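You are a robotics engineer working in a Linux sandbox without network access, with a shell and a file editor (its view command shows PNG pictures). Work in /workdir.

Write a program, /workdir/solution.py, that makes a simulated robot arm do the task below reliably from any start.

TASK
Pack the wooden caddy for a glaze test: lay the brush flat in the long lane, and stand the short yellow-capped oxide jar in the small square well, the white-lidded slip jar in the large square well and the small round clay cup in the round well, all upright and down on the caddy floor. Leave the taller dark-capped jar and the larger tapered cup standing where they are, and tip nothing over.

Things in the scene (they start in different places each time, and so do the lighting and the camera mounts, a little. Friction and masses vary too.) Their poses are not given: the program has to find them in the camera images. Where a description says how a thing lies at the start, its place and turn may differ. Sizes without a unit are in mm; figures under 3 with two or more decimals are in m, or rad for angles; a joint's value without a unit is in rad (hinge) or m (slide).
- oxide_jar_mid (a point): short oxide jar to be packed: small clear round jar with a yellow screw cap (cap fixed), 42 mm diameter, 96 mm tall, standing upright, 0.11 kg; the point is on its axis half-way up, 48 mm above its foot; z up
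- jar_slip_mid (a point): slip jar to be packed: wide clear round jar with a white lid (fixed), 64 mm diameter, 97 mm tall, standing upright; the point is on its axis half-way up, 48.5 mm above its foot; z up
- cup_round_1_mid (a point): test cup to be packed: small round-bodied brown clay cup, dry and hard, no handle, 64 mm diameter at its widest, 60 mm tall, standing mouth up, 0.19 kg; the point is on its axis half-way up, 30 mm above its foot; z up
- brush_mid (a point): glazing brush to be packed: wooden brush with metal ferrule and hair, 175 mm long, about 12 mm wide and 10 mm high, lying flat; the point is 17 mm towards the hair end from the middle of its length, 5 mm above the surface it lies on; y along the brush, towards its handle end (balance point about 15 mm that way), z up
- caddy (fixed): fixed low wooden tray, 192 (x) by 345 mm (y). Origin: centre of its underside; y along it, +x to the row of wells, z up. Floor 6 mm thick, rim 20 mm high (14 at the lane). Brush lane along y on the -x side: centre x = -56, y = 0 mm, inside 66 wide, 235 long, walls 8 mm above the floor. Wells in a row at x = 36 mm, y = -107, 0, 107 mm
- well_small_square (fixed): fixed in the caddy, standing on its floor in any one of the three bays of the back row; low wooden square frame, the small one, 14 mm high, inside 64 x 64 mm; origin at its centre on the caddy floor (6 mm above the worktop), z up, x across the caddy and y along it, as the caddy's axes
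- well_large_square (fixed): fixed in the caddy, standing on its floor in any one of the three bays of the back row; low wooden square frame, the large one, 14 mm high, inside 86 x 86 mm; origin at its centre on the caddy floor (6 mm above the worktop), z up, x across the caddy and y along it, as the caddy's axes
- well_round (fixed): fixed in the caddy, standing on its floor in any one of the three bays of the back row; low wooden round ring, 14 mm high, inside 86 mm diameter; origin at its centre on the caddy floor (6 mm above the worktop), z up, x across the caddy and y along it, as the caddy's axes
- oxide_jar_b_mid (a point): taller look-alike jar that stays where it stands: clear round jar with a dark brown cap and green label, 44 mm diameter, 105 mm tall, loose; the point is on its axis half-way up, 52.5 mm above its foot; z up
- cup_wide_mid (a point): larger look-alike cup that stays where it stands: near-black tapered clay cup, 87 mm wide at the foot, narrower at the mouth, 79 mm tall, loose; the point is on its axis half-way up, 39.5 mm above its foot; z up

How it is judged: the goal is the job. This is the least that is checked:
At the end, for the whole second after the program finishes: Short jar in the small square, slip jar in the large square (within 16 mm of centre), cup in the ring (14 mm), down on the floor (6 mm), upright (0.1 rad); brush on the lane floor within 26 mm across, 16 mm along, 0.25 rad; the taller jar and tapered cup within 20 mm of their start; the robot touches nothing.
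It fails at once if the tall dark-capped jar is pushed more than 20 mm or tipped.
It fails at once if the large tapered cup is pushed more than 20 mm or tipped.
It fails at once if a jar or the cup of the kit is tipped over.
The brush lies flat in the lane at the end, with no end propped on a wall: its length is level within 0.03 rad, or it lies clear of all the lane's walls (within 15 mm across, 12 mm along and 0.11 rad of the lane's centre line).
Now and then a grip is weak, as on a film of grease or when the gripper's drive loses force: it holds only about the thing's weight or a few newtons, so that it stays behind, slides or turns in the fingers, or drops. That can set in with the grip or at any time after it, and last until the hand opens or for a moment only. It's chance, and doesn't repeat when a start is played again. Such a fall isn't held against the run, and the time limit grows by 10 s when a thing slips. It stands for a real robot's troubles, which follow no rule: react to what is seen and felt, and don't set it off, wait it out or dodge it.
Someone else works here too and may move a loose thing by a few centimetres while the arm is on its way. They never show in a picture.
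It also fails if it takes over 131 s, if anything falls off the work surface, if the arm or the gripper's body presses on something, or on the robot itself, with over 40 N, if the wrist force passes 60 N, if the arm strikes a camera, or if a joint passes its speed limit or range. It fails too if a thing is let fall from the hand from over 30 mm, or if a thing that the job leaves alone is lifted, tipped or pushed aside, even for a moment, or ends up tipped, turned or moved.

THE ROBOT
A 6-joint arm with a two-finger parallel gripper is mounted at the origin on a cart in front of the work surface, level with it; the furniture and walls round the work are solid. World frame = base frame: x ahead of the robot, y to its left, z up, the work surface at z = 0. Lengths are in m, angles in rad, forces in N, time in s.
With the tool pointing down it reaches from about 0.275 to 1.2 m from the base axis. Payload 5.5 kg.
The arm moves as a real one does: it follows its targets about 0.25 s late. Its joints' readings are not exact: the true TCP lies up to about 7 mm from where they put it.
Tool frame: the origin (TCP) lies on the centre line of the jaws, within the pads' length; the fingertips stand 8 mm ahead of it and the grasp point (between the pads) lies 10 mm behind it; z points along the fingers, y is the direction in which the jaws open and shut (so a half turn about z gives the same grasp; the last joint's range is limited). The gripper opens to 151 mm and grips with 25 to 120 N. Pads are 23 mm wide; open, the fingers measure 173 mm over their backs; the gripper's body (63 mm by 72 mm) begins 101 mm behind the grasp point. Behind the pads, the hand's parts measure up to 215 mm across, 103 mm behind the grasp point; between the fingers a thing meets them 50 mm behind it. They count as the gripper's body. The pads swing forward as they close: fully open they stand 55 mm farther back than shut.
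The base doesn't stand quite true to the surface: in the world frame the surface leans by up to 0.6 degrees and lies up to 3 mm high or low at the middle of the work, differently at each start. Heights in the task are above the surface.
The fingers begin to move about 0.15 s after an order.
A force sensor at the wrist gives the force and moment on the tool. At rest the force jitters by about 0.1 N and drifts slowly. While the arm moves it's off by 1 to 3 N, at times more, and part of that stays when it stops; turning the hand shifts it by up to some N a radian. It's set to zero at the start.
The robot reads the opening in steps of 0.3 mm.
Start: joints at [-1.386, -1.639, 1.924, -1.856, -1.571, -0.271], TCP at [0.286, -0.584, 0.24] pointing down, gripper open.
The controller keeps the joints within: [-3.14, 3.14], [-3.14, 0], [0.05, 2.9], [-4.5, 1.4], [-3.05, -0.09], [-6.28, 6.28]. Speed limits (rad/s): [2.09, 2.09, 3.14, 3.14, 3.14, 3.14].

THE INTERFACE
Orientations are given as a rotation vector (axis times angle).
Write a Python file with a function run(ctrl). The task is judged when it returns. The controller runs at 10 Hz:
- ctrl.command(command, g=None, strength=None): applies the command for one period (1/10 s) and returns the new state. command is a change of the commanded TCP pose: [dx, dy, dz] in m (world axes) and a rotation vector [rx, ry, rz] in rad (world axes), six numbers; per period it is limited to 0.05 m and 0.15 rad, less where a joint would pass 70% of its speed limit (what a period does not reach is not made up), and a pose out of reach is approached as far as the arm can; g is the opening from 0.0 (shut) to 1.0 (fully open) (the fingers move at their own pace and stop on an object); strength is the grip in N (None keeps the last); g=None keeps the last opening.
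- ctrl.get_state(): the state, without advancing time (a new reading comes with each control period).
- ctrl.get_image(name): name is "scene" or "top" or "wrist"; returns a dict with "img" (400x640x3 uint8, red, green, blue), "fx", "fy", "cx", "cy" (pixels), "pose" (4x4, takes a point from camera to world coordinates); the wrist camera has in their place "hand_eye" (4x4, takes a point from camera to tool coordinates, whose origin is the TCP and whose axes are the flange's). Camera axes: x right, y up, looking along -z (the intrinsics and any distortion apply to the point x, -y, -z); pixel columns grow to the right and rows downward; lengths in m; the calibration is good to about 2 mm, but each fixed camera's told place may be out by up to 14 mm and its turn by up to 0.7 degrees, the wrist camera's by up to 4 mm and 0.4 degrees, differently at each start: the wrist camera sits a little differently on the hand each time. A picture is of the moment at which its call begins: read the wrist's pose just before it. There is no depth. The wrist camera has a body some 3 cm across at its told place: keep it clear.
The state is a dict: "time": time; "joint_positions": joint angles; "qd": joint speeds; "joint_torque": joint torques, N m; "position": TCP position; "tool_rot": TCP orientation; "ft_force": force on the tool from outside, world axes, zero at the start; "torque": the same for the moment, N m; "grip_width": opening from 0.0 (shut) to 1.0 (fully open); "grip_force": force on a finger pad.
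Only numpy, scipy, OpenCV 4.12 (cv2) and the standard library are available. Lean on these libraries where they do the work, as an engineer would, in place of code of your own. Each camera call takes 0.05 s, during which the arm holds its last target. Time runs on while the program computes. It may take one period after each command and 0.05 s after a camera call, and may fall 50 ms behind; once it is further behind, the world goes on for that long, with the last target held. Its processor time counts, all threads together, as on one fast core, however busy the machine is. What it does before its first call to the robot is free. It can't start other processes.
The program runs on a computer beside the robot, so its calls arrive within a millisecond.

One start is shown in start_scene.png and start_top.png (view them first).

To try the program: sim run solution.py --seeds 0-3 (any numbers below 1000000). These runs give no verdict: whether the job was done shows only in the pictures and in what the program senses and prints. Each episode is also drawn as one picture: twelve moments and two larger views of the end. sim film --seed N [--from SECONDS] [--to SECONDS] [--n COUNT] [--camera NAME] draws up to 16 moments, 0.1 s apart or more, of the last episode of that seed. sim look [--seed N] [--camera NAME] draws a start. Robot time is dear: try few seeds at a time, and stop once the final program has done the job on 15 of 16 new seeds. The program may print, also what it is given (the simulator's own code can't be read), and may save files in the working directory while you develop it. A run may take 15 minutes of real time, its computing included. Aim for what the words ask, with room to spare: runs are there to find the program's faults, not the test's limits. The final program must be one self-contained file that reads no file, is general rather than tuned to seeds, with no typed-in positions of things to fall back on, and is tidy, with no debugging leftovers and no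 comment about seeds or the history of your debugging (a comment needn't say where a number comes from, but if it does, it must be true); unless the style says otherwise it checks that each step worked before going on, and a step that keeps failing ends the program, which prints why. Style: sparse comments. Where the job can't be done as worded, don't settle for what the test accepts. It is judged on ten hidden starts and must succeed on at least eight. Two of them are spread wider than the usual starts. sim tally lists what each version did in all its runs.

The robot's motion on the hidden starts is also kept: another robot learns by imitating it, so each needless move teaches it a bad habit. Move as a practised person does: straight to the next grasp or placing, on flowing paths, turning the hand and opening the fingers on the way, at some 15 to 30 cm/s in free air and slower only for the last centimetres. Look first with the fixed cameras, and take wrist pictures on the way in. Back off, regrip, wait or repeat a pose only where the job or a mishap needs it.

View /workdir/start_scene.png

View /workdir/start_top.png

```bash
cd /workdir; ls -la; sim --help; sim run --help; sim look --help; sim film --help; nproc; python3 -c "import numpy, scipy, cv2; print(numpy.__version__, scipy.__version__, cv2.__version__)"
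```

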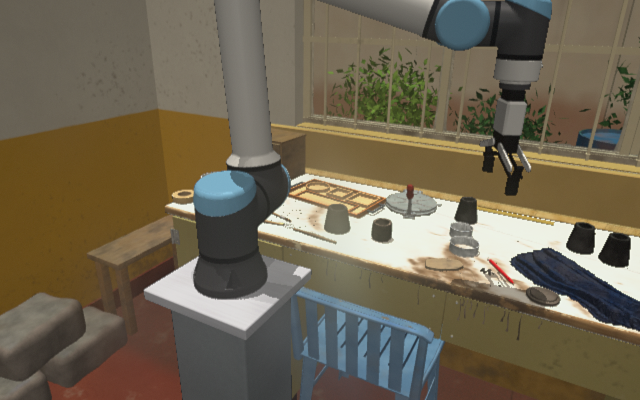

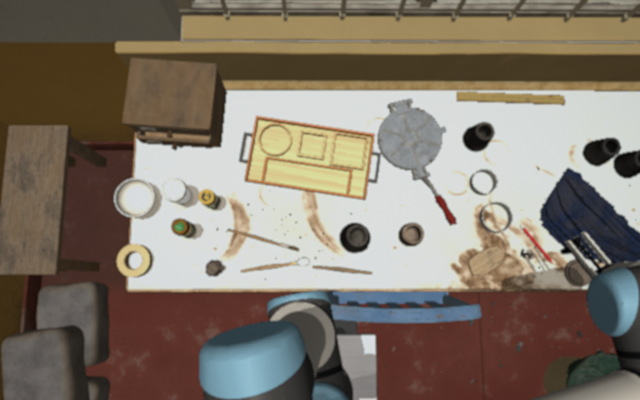

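```text
total 648
drwxr-xr-x  3 agent agent   4096 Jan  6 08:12 .
drwxr-xr-x 23 root  root    4096 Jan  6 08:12 ..
drwxr-xr-x  2 agent agent   4096 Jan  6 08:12 pics
-rw-r--r--  1 agent agent 344355 Jan  1  1970 start_scene.png
-rw-r--r--  1 agent agent 300717 Jan  1  1970 start_top.png
usage: sim [-h] {run,look,film,tally} ...

positional arguments:
  {run,look,film,tally}

options:
  -h, --help            show this help message and exit
usage: sim run [-h] [--seeds SEEDS] [--film] program

positional arguments:
  program

options:
  -h, --help     show this help message and exit
  --seeds SEEDS
  --film
usage: sim look [-h] [--seed SEED] [--camera CAMERA]

options:
  -h, --help       show this help message and exit
  --seed SEED
  --camera CAMERA
usage: sim film [-h] [--seed SEED] [--from START] [--to STOP] [--n N]
                [--camera CAMERA]

options:
  -h, --help       show this help message and exit
  --seed SEED
  --from START
  --to STOP
  --n N
  --camera CAMERA
4
2.3.5 1.16.1 4.12.0
```

```bash
cd /workdir; mkdir -p dev data; cat > dev/cap.py <<'E'
import numpy as np, pickle, os, glob
def run(ctrl):
    s=ctrl.get_state()
    d={'state':s}
    for n in ('top','scene','wrist'):
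        d[n]=ctrl.get_image(n)
    k=len(glob.glob('/workdir/data/cap*.pkl'))
    pickle.dump(d,open('/workdir/data/cap%02d.pkl'%k,'wb'))
    if k==0:
        print(s)
        for n in ('top','scene','wrist'):
            print(n,{a:b for a,b in d[n].items() if a!='img'})
E
time sim run dev/cap.py --seeds 0-1; ls data pics; time sim look --seed 2 --camera top; sim tally
```

```text
seed 0: ran (1.45 s)
  peaks (forces smoothed over 0.04 s; joint_speed as a share of its limit): {'wrist_N': 0.06, 'joint_speed': 0.0}
seed 1: ran (1.45 s)
  peaks (forces smoothed over 0.04 s; joint_speed as a share of its limit): {'wrist_N': 0.06, 'joint_speed': 0.0}
  printed:
    {'time': 0.0, 'joint_positions': array([-1.38599709, -1.6386923 ,  1.92420293, -1.85631124, -1.57079534,
           -0.27099179]), 'qd': array([-4.78230046e-05,  4.02239898e-04, -1.15362331e-03, -1.12950475e-04,
            1.68206063e-03,  9.11700549e-04]), 'joint_torque': array([ 3.40933582e-01, -4.06061352e+01, -4.70606738e+01, -4.53082673e+00,
            4.81745385e-02,  2.29543725e-02]), 'position': array([ 0.2861195 , -0.58366186,  0.24000544]), 'tool_rot': array([ 2.66588753e+00, -1.66211687e+00,  5.69034725e-06]), 'ft_force': array([0., 0., 0.]), 'torque': array([0.00606845, 0.0040454 , 0.00228666]), 'grip_force': 0.0, 'grip_width': 0.9990716180371354}
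    top {'fx': 485.8325757983222, 'fy': 485.8325757983222, 'cx': 312.86541134739343, 'cy': 205.06938128608135, 'pose': array([[-1.88865977e-02,  9.92958365e-01, -1.16948626e-01,
             3.18526046e-01],
           [-9.99821590e-01, -1.87909504e-02,  1.92047352e-03,
             3.97217819e-02],
           [-2.90625583e-04,  1.16964032e-01,  9.93136109e-01,
             1.35589482e+00],
           [ 0.00000000e+00,  0.00000000e+00,  0.00000000e+00,
             1.00000000e+00]])}
    scene {'fx': 446.4198413881212, 'fy': 446.4198413881212, 'cx': 316.45272441715673, 'cy': 196.3043046625355, 'pose': array([[ 0.47785448,  0.32282006, -0.81697142, -0.7462534 ],
           [-0.87838035,  0.16484823, -0.44863463, -0.65427362],
           [-0.01015197,  0.93199371,  0.36233226,  0.62012472],
           [ 0.        ,  0.        ,  0.        ,  1.        ]])}
    wrist {'fx': 306.70831641106975, 'fy': 306.70831641106975, 'cx': 318.6715177129891, 'cy': 200.2014766156553, 'hand_eye': array([[-9.55991467e-04,  9.37477614e-01,  3.48044263e-01,
             9.50894433e-02],
           [ 9.99999111e-01,  5.72672487e-04,  1.20422321e-03,
             1.48160895e-02],
           [ 9.29616931e-04,  3.48045105e-01, -9.37477328e-01,
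            -2.15550785e-01],
           [ 0.00000000e+00,  0.00000000e+00,  0.00000000e+00,
             1.00000000e+00]])}
2 run
data:
cap00.pkl
cap01.pkl

pics:
picture: /workdir/pics/look_1.png
version 1, dev/cap.py: 2 runs, on seeds 0-1; peak wrist force 0 N, highest fall 0 mm, largest shift of a thing to be left alone 0 mm
The program as it stands hasn't run.

real	0m5.149s
user	0m0.018s
sys	0m0.011s

real	0m2.286s
user	0m0.017s
sys	0m0.010s
```

```bash
cd /workdir; cat > dev/show.py <<'E'
import pickle,cv2,numpy as np
for k in range(2):
    d=pickle.load(open('data/cap%02d.pkl'%k,'rb'))
    cv2.imwrite('data/top%d.png'%k,cv2.resize(d['top']['img'][40:320,80:560,::-1],None,fx=3.5,fy=3.5,interpolation=cv2.INTER_CUBIC))
    cv2.imwrite('data/o%d.png'%k,np.vstack([d['scene']['img'],d['wrist']['img']])[...,::-1])
    print(d['top'].keys())
E
python3 dev/show.py; for s in 3 4 5 6 7 8 9 10; do sim look --seed $s --camera top; done; python3 -c "
import cv2;print(cv2.imread('/workdir/pics/look_1.png').shape)"
```

View /workdir/data/top0.png

View /workdir/data/top1.png

View /workdir/data/o0.png

```text
dict_keys(['img', 'fx', 'fy', 'cx', 'cy', 'pose'])
dict_keys(['img', 'fx', 'fy', 'cx', 'cy', 'pose'])
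picture: /workdir/pics/look_2.png
picture: /workdir/pics/look_3.png
picture: /workdir/pics/look_4.png
picture: /workdir/pics/look_5.png
picture: /workdir/pics/look_6.png
picture: /workdir/pics/look_7.png
picture: /workdir/pics/look_8.png
picture: /workdir/pics/look_9.png
(400, 640, 3)
```

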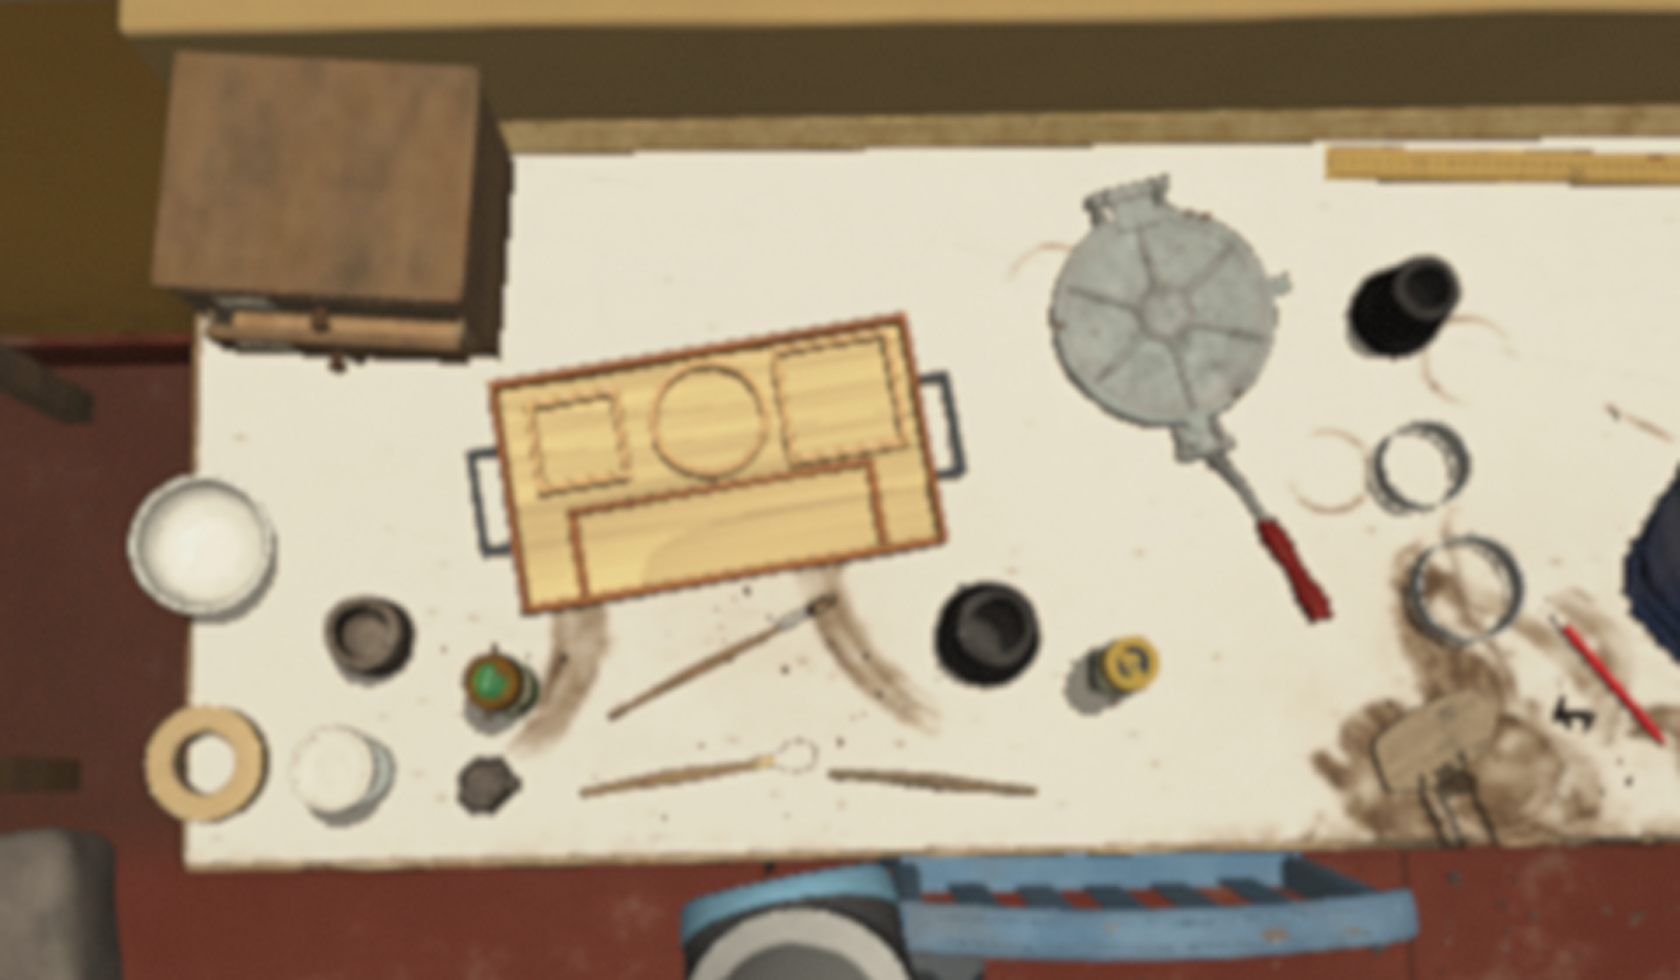

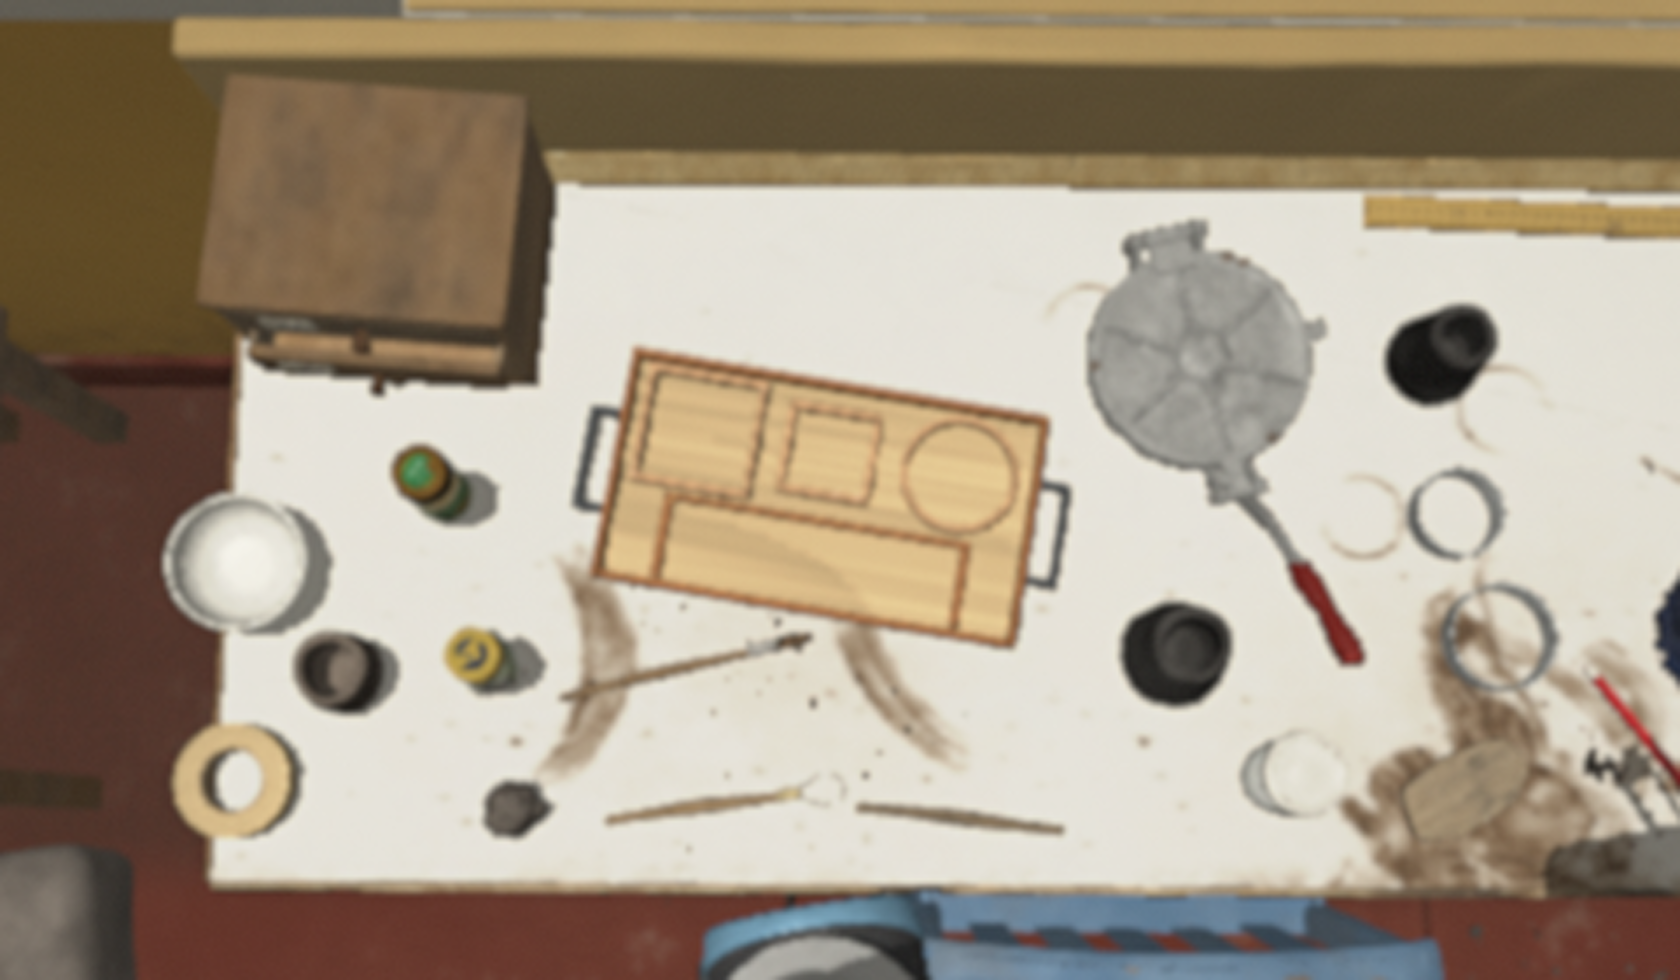

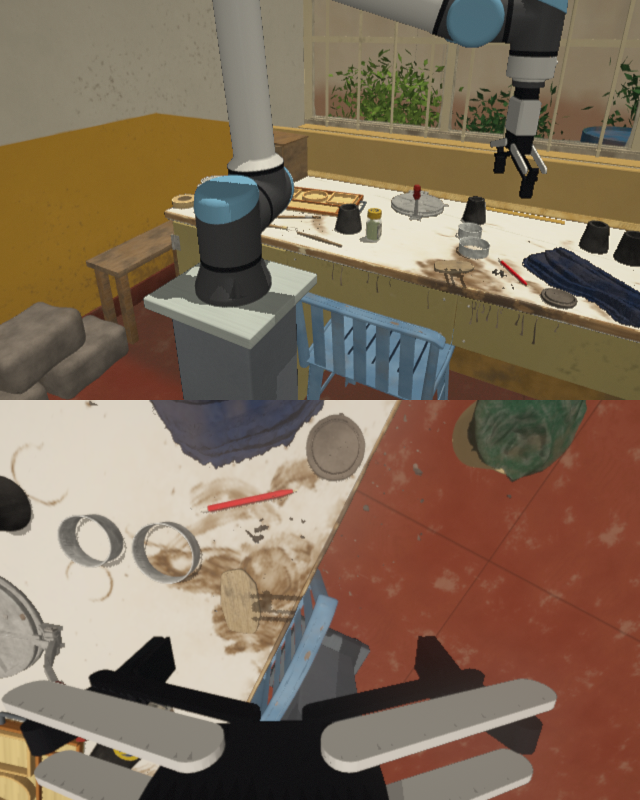

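```bash
cd /workdir; for s in 11 12 13 14 15 16 17 18 19 20 21 22 23 24 25; do sim look --seed $s --camera top >/dev/null; done; python3 -c "
import cv2,numpy as np
ims=[cv2.resize(cv2.imread('pics/look_%d.png'%k)[80:310,100:520],None,fx=1.5,fy=1.5,interpolation=cv2.INTER_CUBIC) for k in range(1,25)]
for j in range(2):
  cv2.imwrite('data/m%d.png'%j,np.vstack([np.hstack(ims[j*12+i*3:j*12+i*3+3]) for i in range(4)]))
"
```

View /workdir/data/m0.png

View /workdir/data/m1.png

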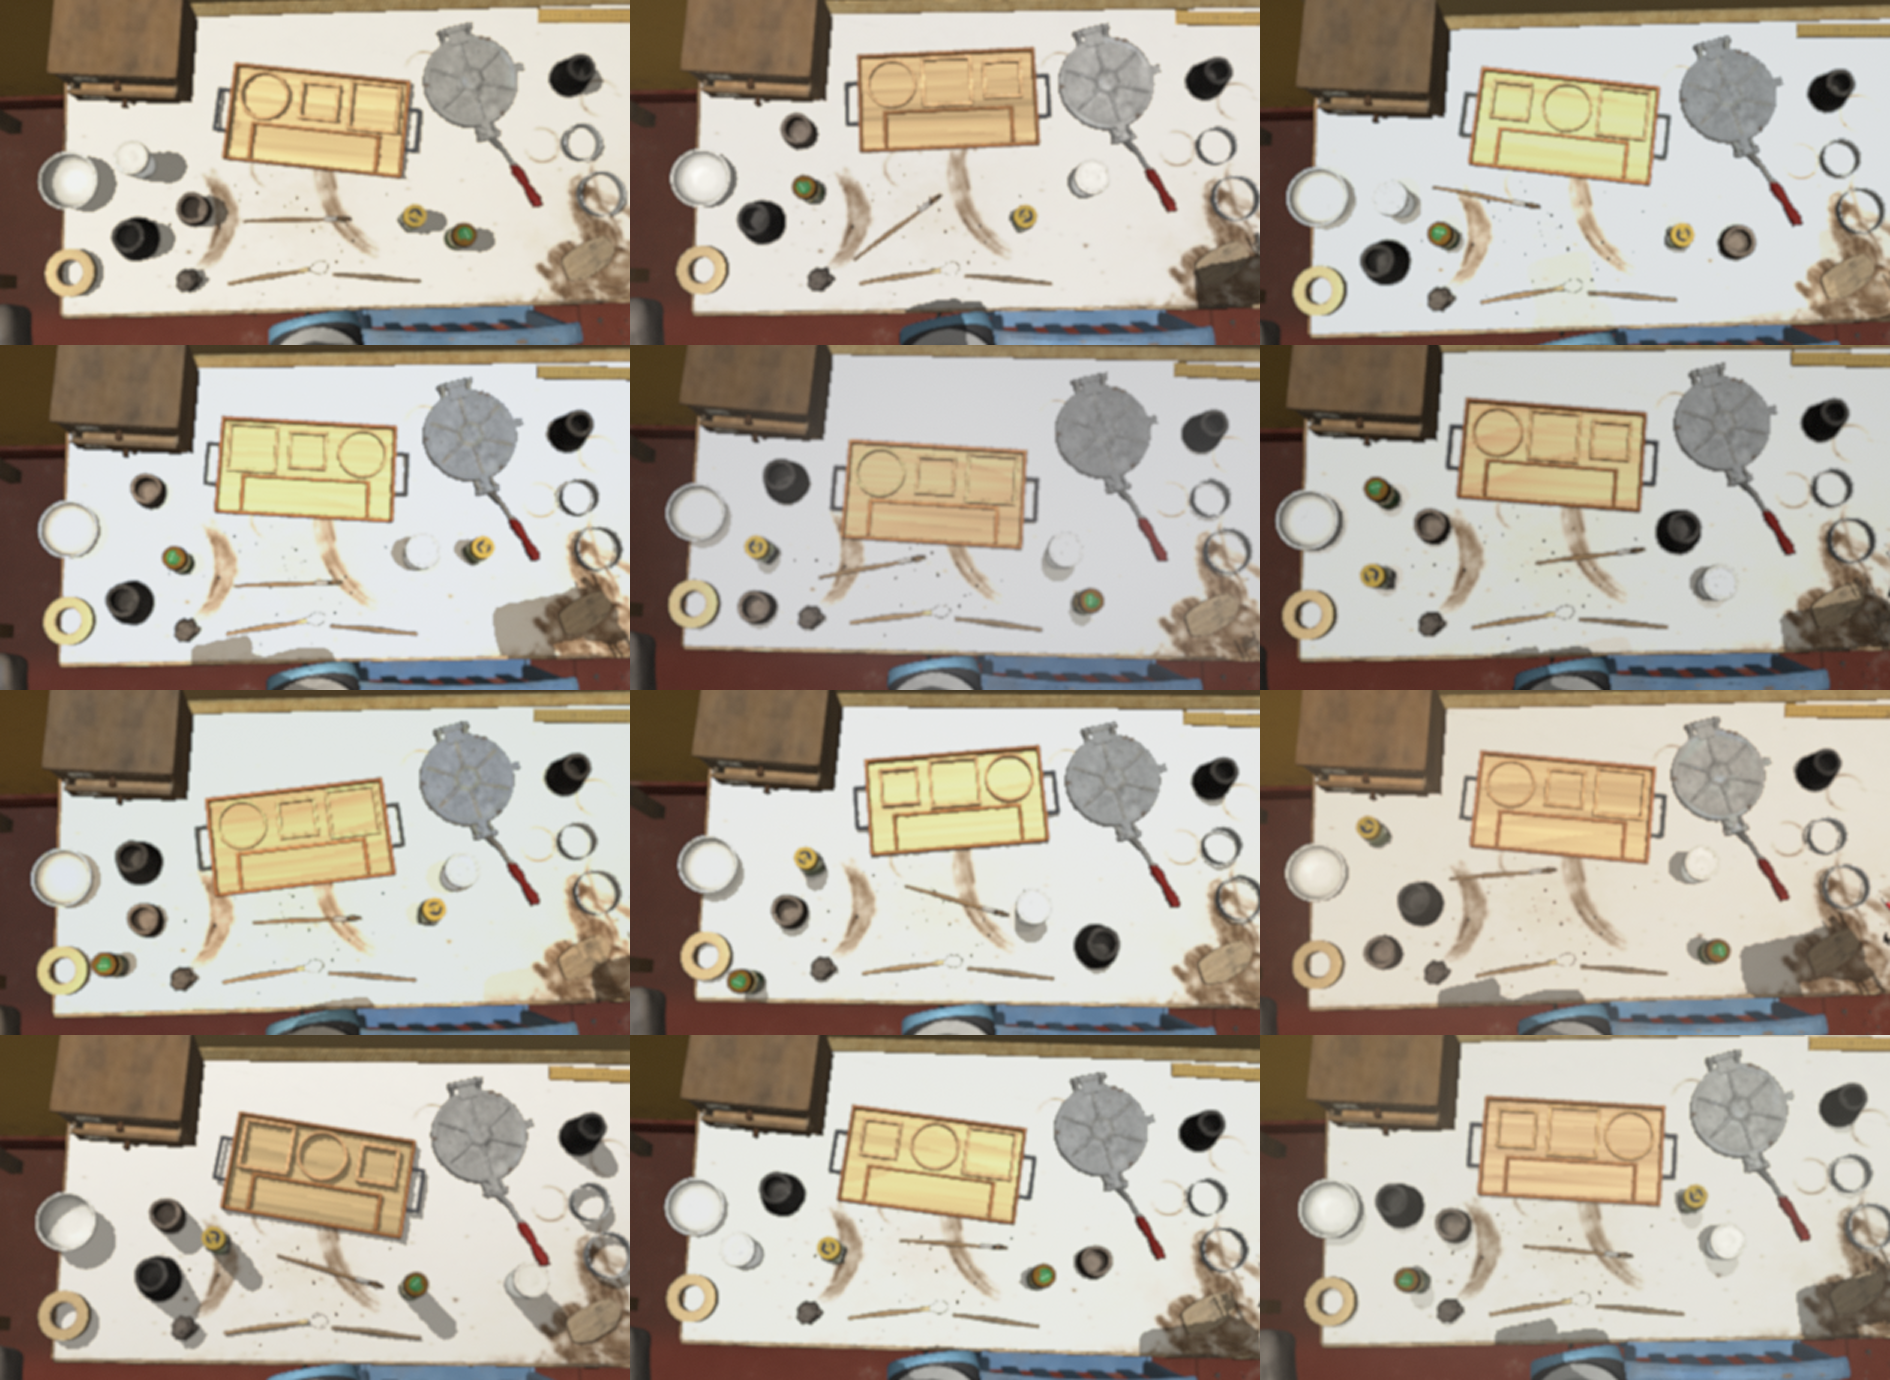

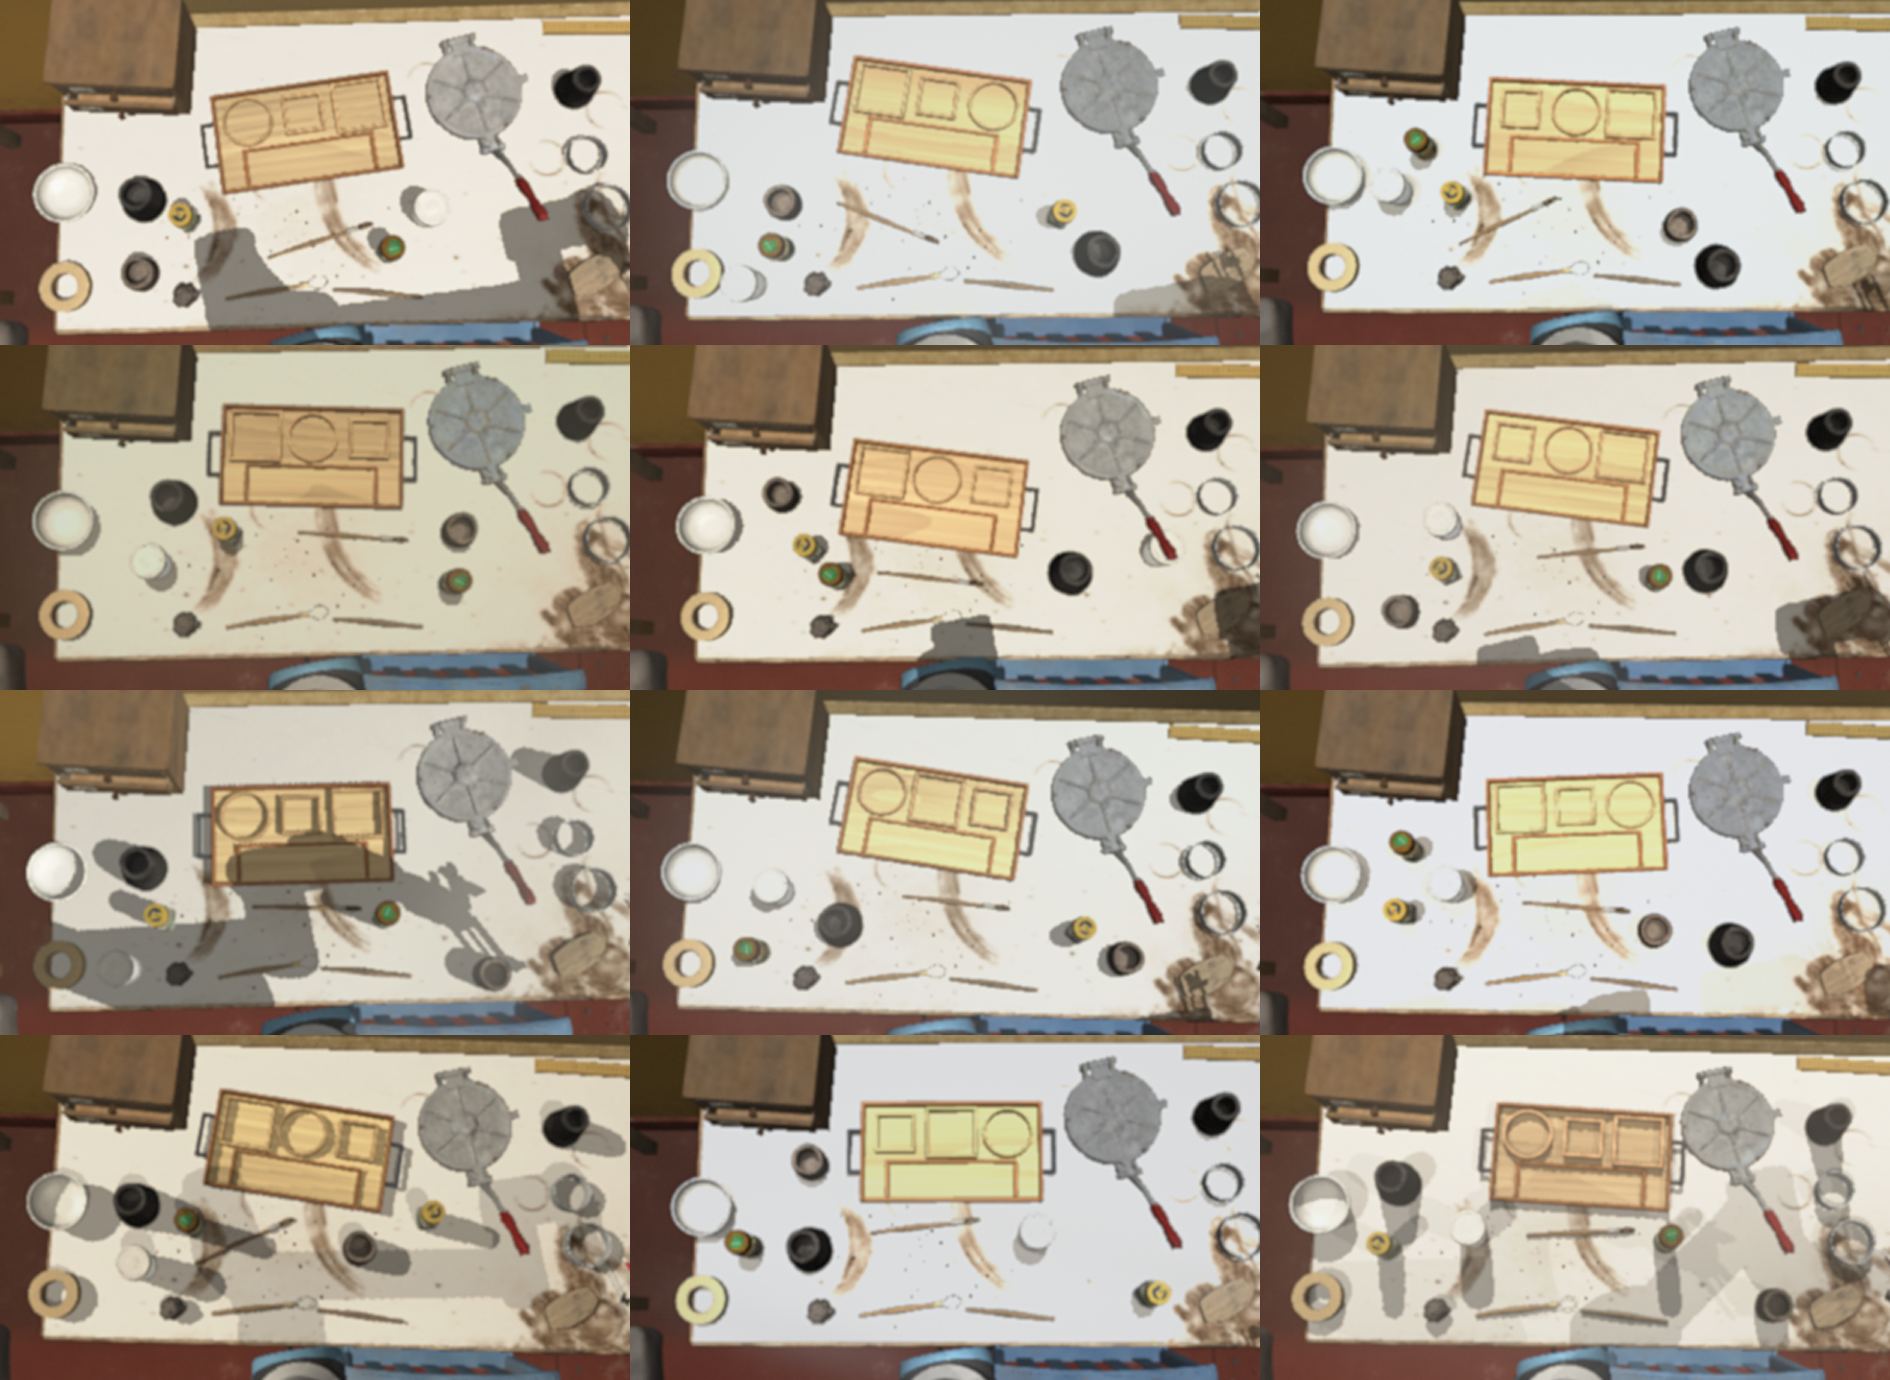

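```bash
cd /workdir; cat > dev/fly.py <<'E'
import numpy as np, pickle, os, time
from scipy.spatial.transform import Rotation as R
def run(ctrl):
    s=ctrl.get_state()
    d={'top':ctrl.get_image('top'),'scene':ctrl.get_image('scene'),'w':[],'log':[]}
    M=R.from_rotvec(s['tool_rot']).as_matrix()
    c=np.r_[s['position'],np.arctan2(M[1,0],M[0,0])]
    def shot():
        s=ctrl.get_state(); d['w'].append((s,ctrl.get_image('wrist')))
    def go(p,g,every=4,v=0.25,wait=5):
        nonlocal c
        p=np.array(p);a=c.copy();n=max(3,int(np.linalg.norm((p-a)[:3])/v*10*1.3),int(abs(p[3]-a[3])*15))
        for i in range(1,n+wait+1):
            u=min(1,i/n);u=u*u*(3-2*u);q=a+(p-a)*u;e=q-c;c=q
            s=ctrl.command([*e[:3],0,0,e[3]],g=g); d['log'].append((c.copy(),g,s))
            if i%every==0: shot()
        shot()
    h=-np.pi/2
    go([0.43,-0.2,0.19,h],0.65)
    go([0.42,0.1,0.16,h],0.3)
    go([0.44,0.38,0.16,h],0.65)
    go([0.62,0.08,0.16,h],0.0)
    for g in (0.2,0.4,0.6,0.8,1.0): go([0.62,0.08,0.16,h],g,every=99,wait=3)
    pickle.dump(d,open('/workdir/data/fly_%d.pkl'%(int(d['top']['fx']*1000)),'wb'))
    print(int(d['top']['fx']*1000),len(d['w']))
E
sim run dev/fly.py --seeds 0,20,23,18 --film; ls pics data
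```

```text
seed 0: ran (14.65 s)
  peaks (forces smoothed over 0.04 s; joint_speed as a share of its limit): {'wrist_N': 1.09, 'joint_speed': 0.29}
  printed:
    485832 29
seed 20: ran (14.65 s)
  peaks (forces smoothed over 0.04 s; joint_speed as a share of its limit): {'wrist_N': 1.06, 'joint_speed': 0.29}; upsets: ['oxide_jar was moved 26 mm at 4.7 s']
  printed:
    485832 29
seed 23: ran (14.65 s)
  peaks (forces smoothed over 0.04 s; joint_speed as a share of its limit): {'wrist_N': 1.09, 'joint_speed': 0.29}; upsets: ['oxide_jar was moved 27 mm at 1.7 s']
  printed:
    485832 29
seed 18: ran (14.65 s)
  peaks (forces smoothed over 0.04 s; joint_speed as a share of its limit): {'wrist_N': 1.09, 'joint_speed': 0.29}; upsets: ['oxide_jar was moved 35 mm at 6.0 s']
  printed:
    485832 29
seed 0 drawn, picture: /workdir/pics/film_6_0.png
seed 18 drawn, picture: /workdir/pics/film_6_18.png
seed 20 drawn, picture: /workdir/pics/film_6_20.png
seed 23 drawn, picture: /workdir/pics/film_6_23.png
4 run
data:
cap00.pkl
cap01.pkl
fly_485832.pkl
m0.png
m1.png
o0.png
o1.png
top0.png
top1.png

pics:
film_6_0.png
film_6_18.png
film_6_20.png
film_6_23.png
look_1.png
look_10.png
look_11.png
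look_12.png
look_13.png
look_14.png
look_15.png
look_16.png
look_17.png
look_18.png
look_19.png
look_2.png
look_20.png
look_21.png
look_22.png
look_23.png
look_24.png
look_3.png
look_4.png
look_5.png
look_6.png
look_7.png
look_8.png
look_9.png
```

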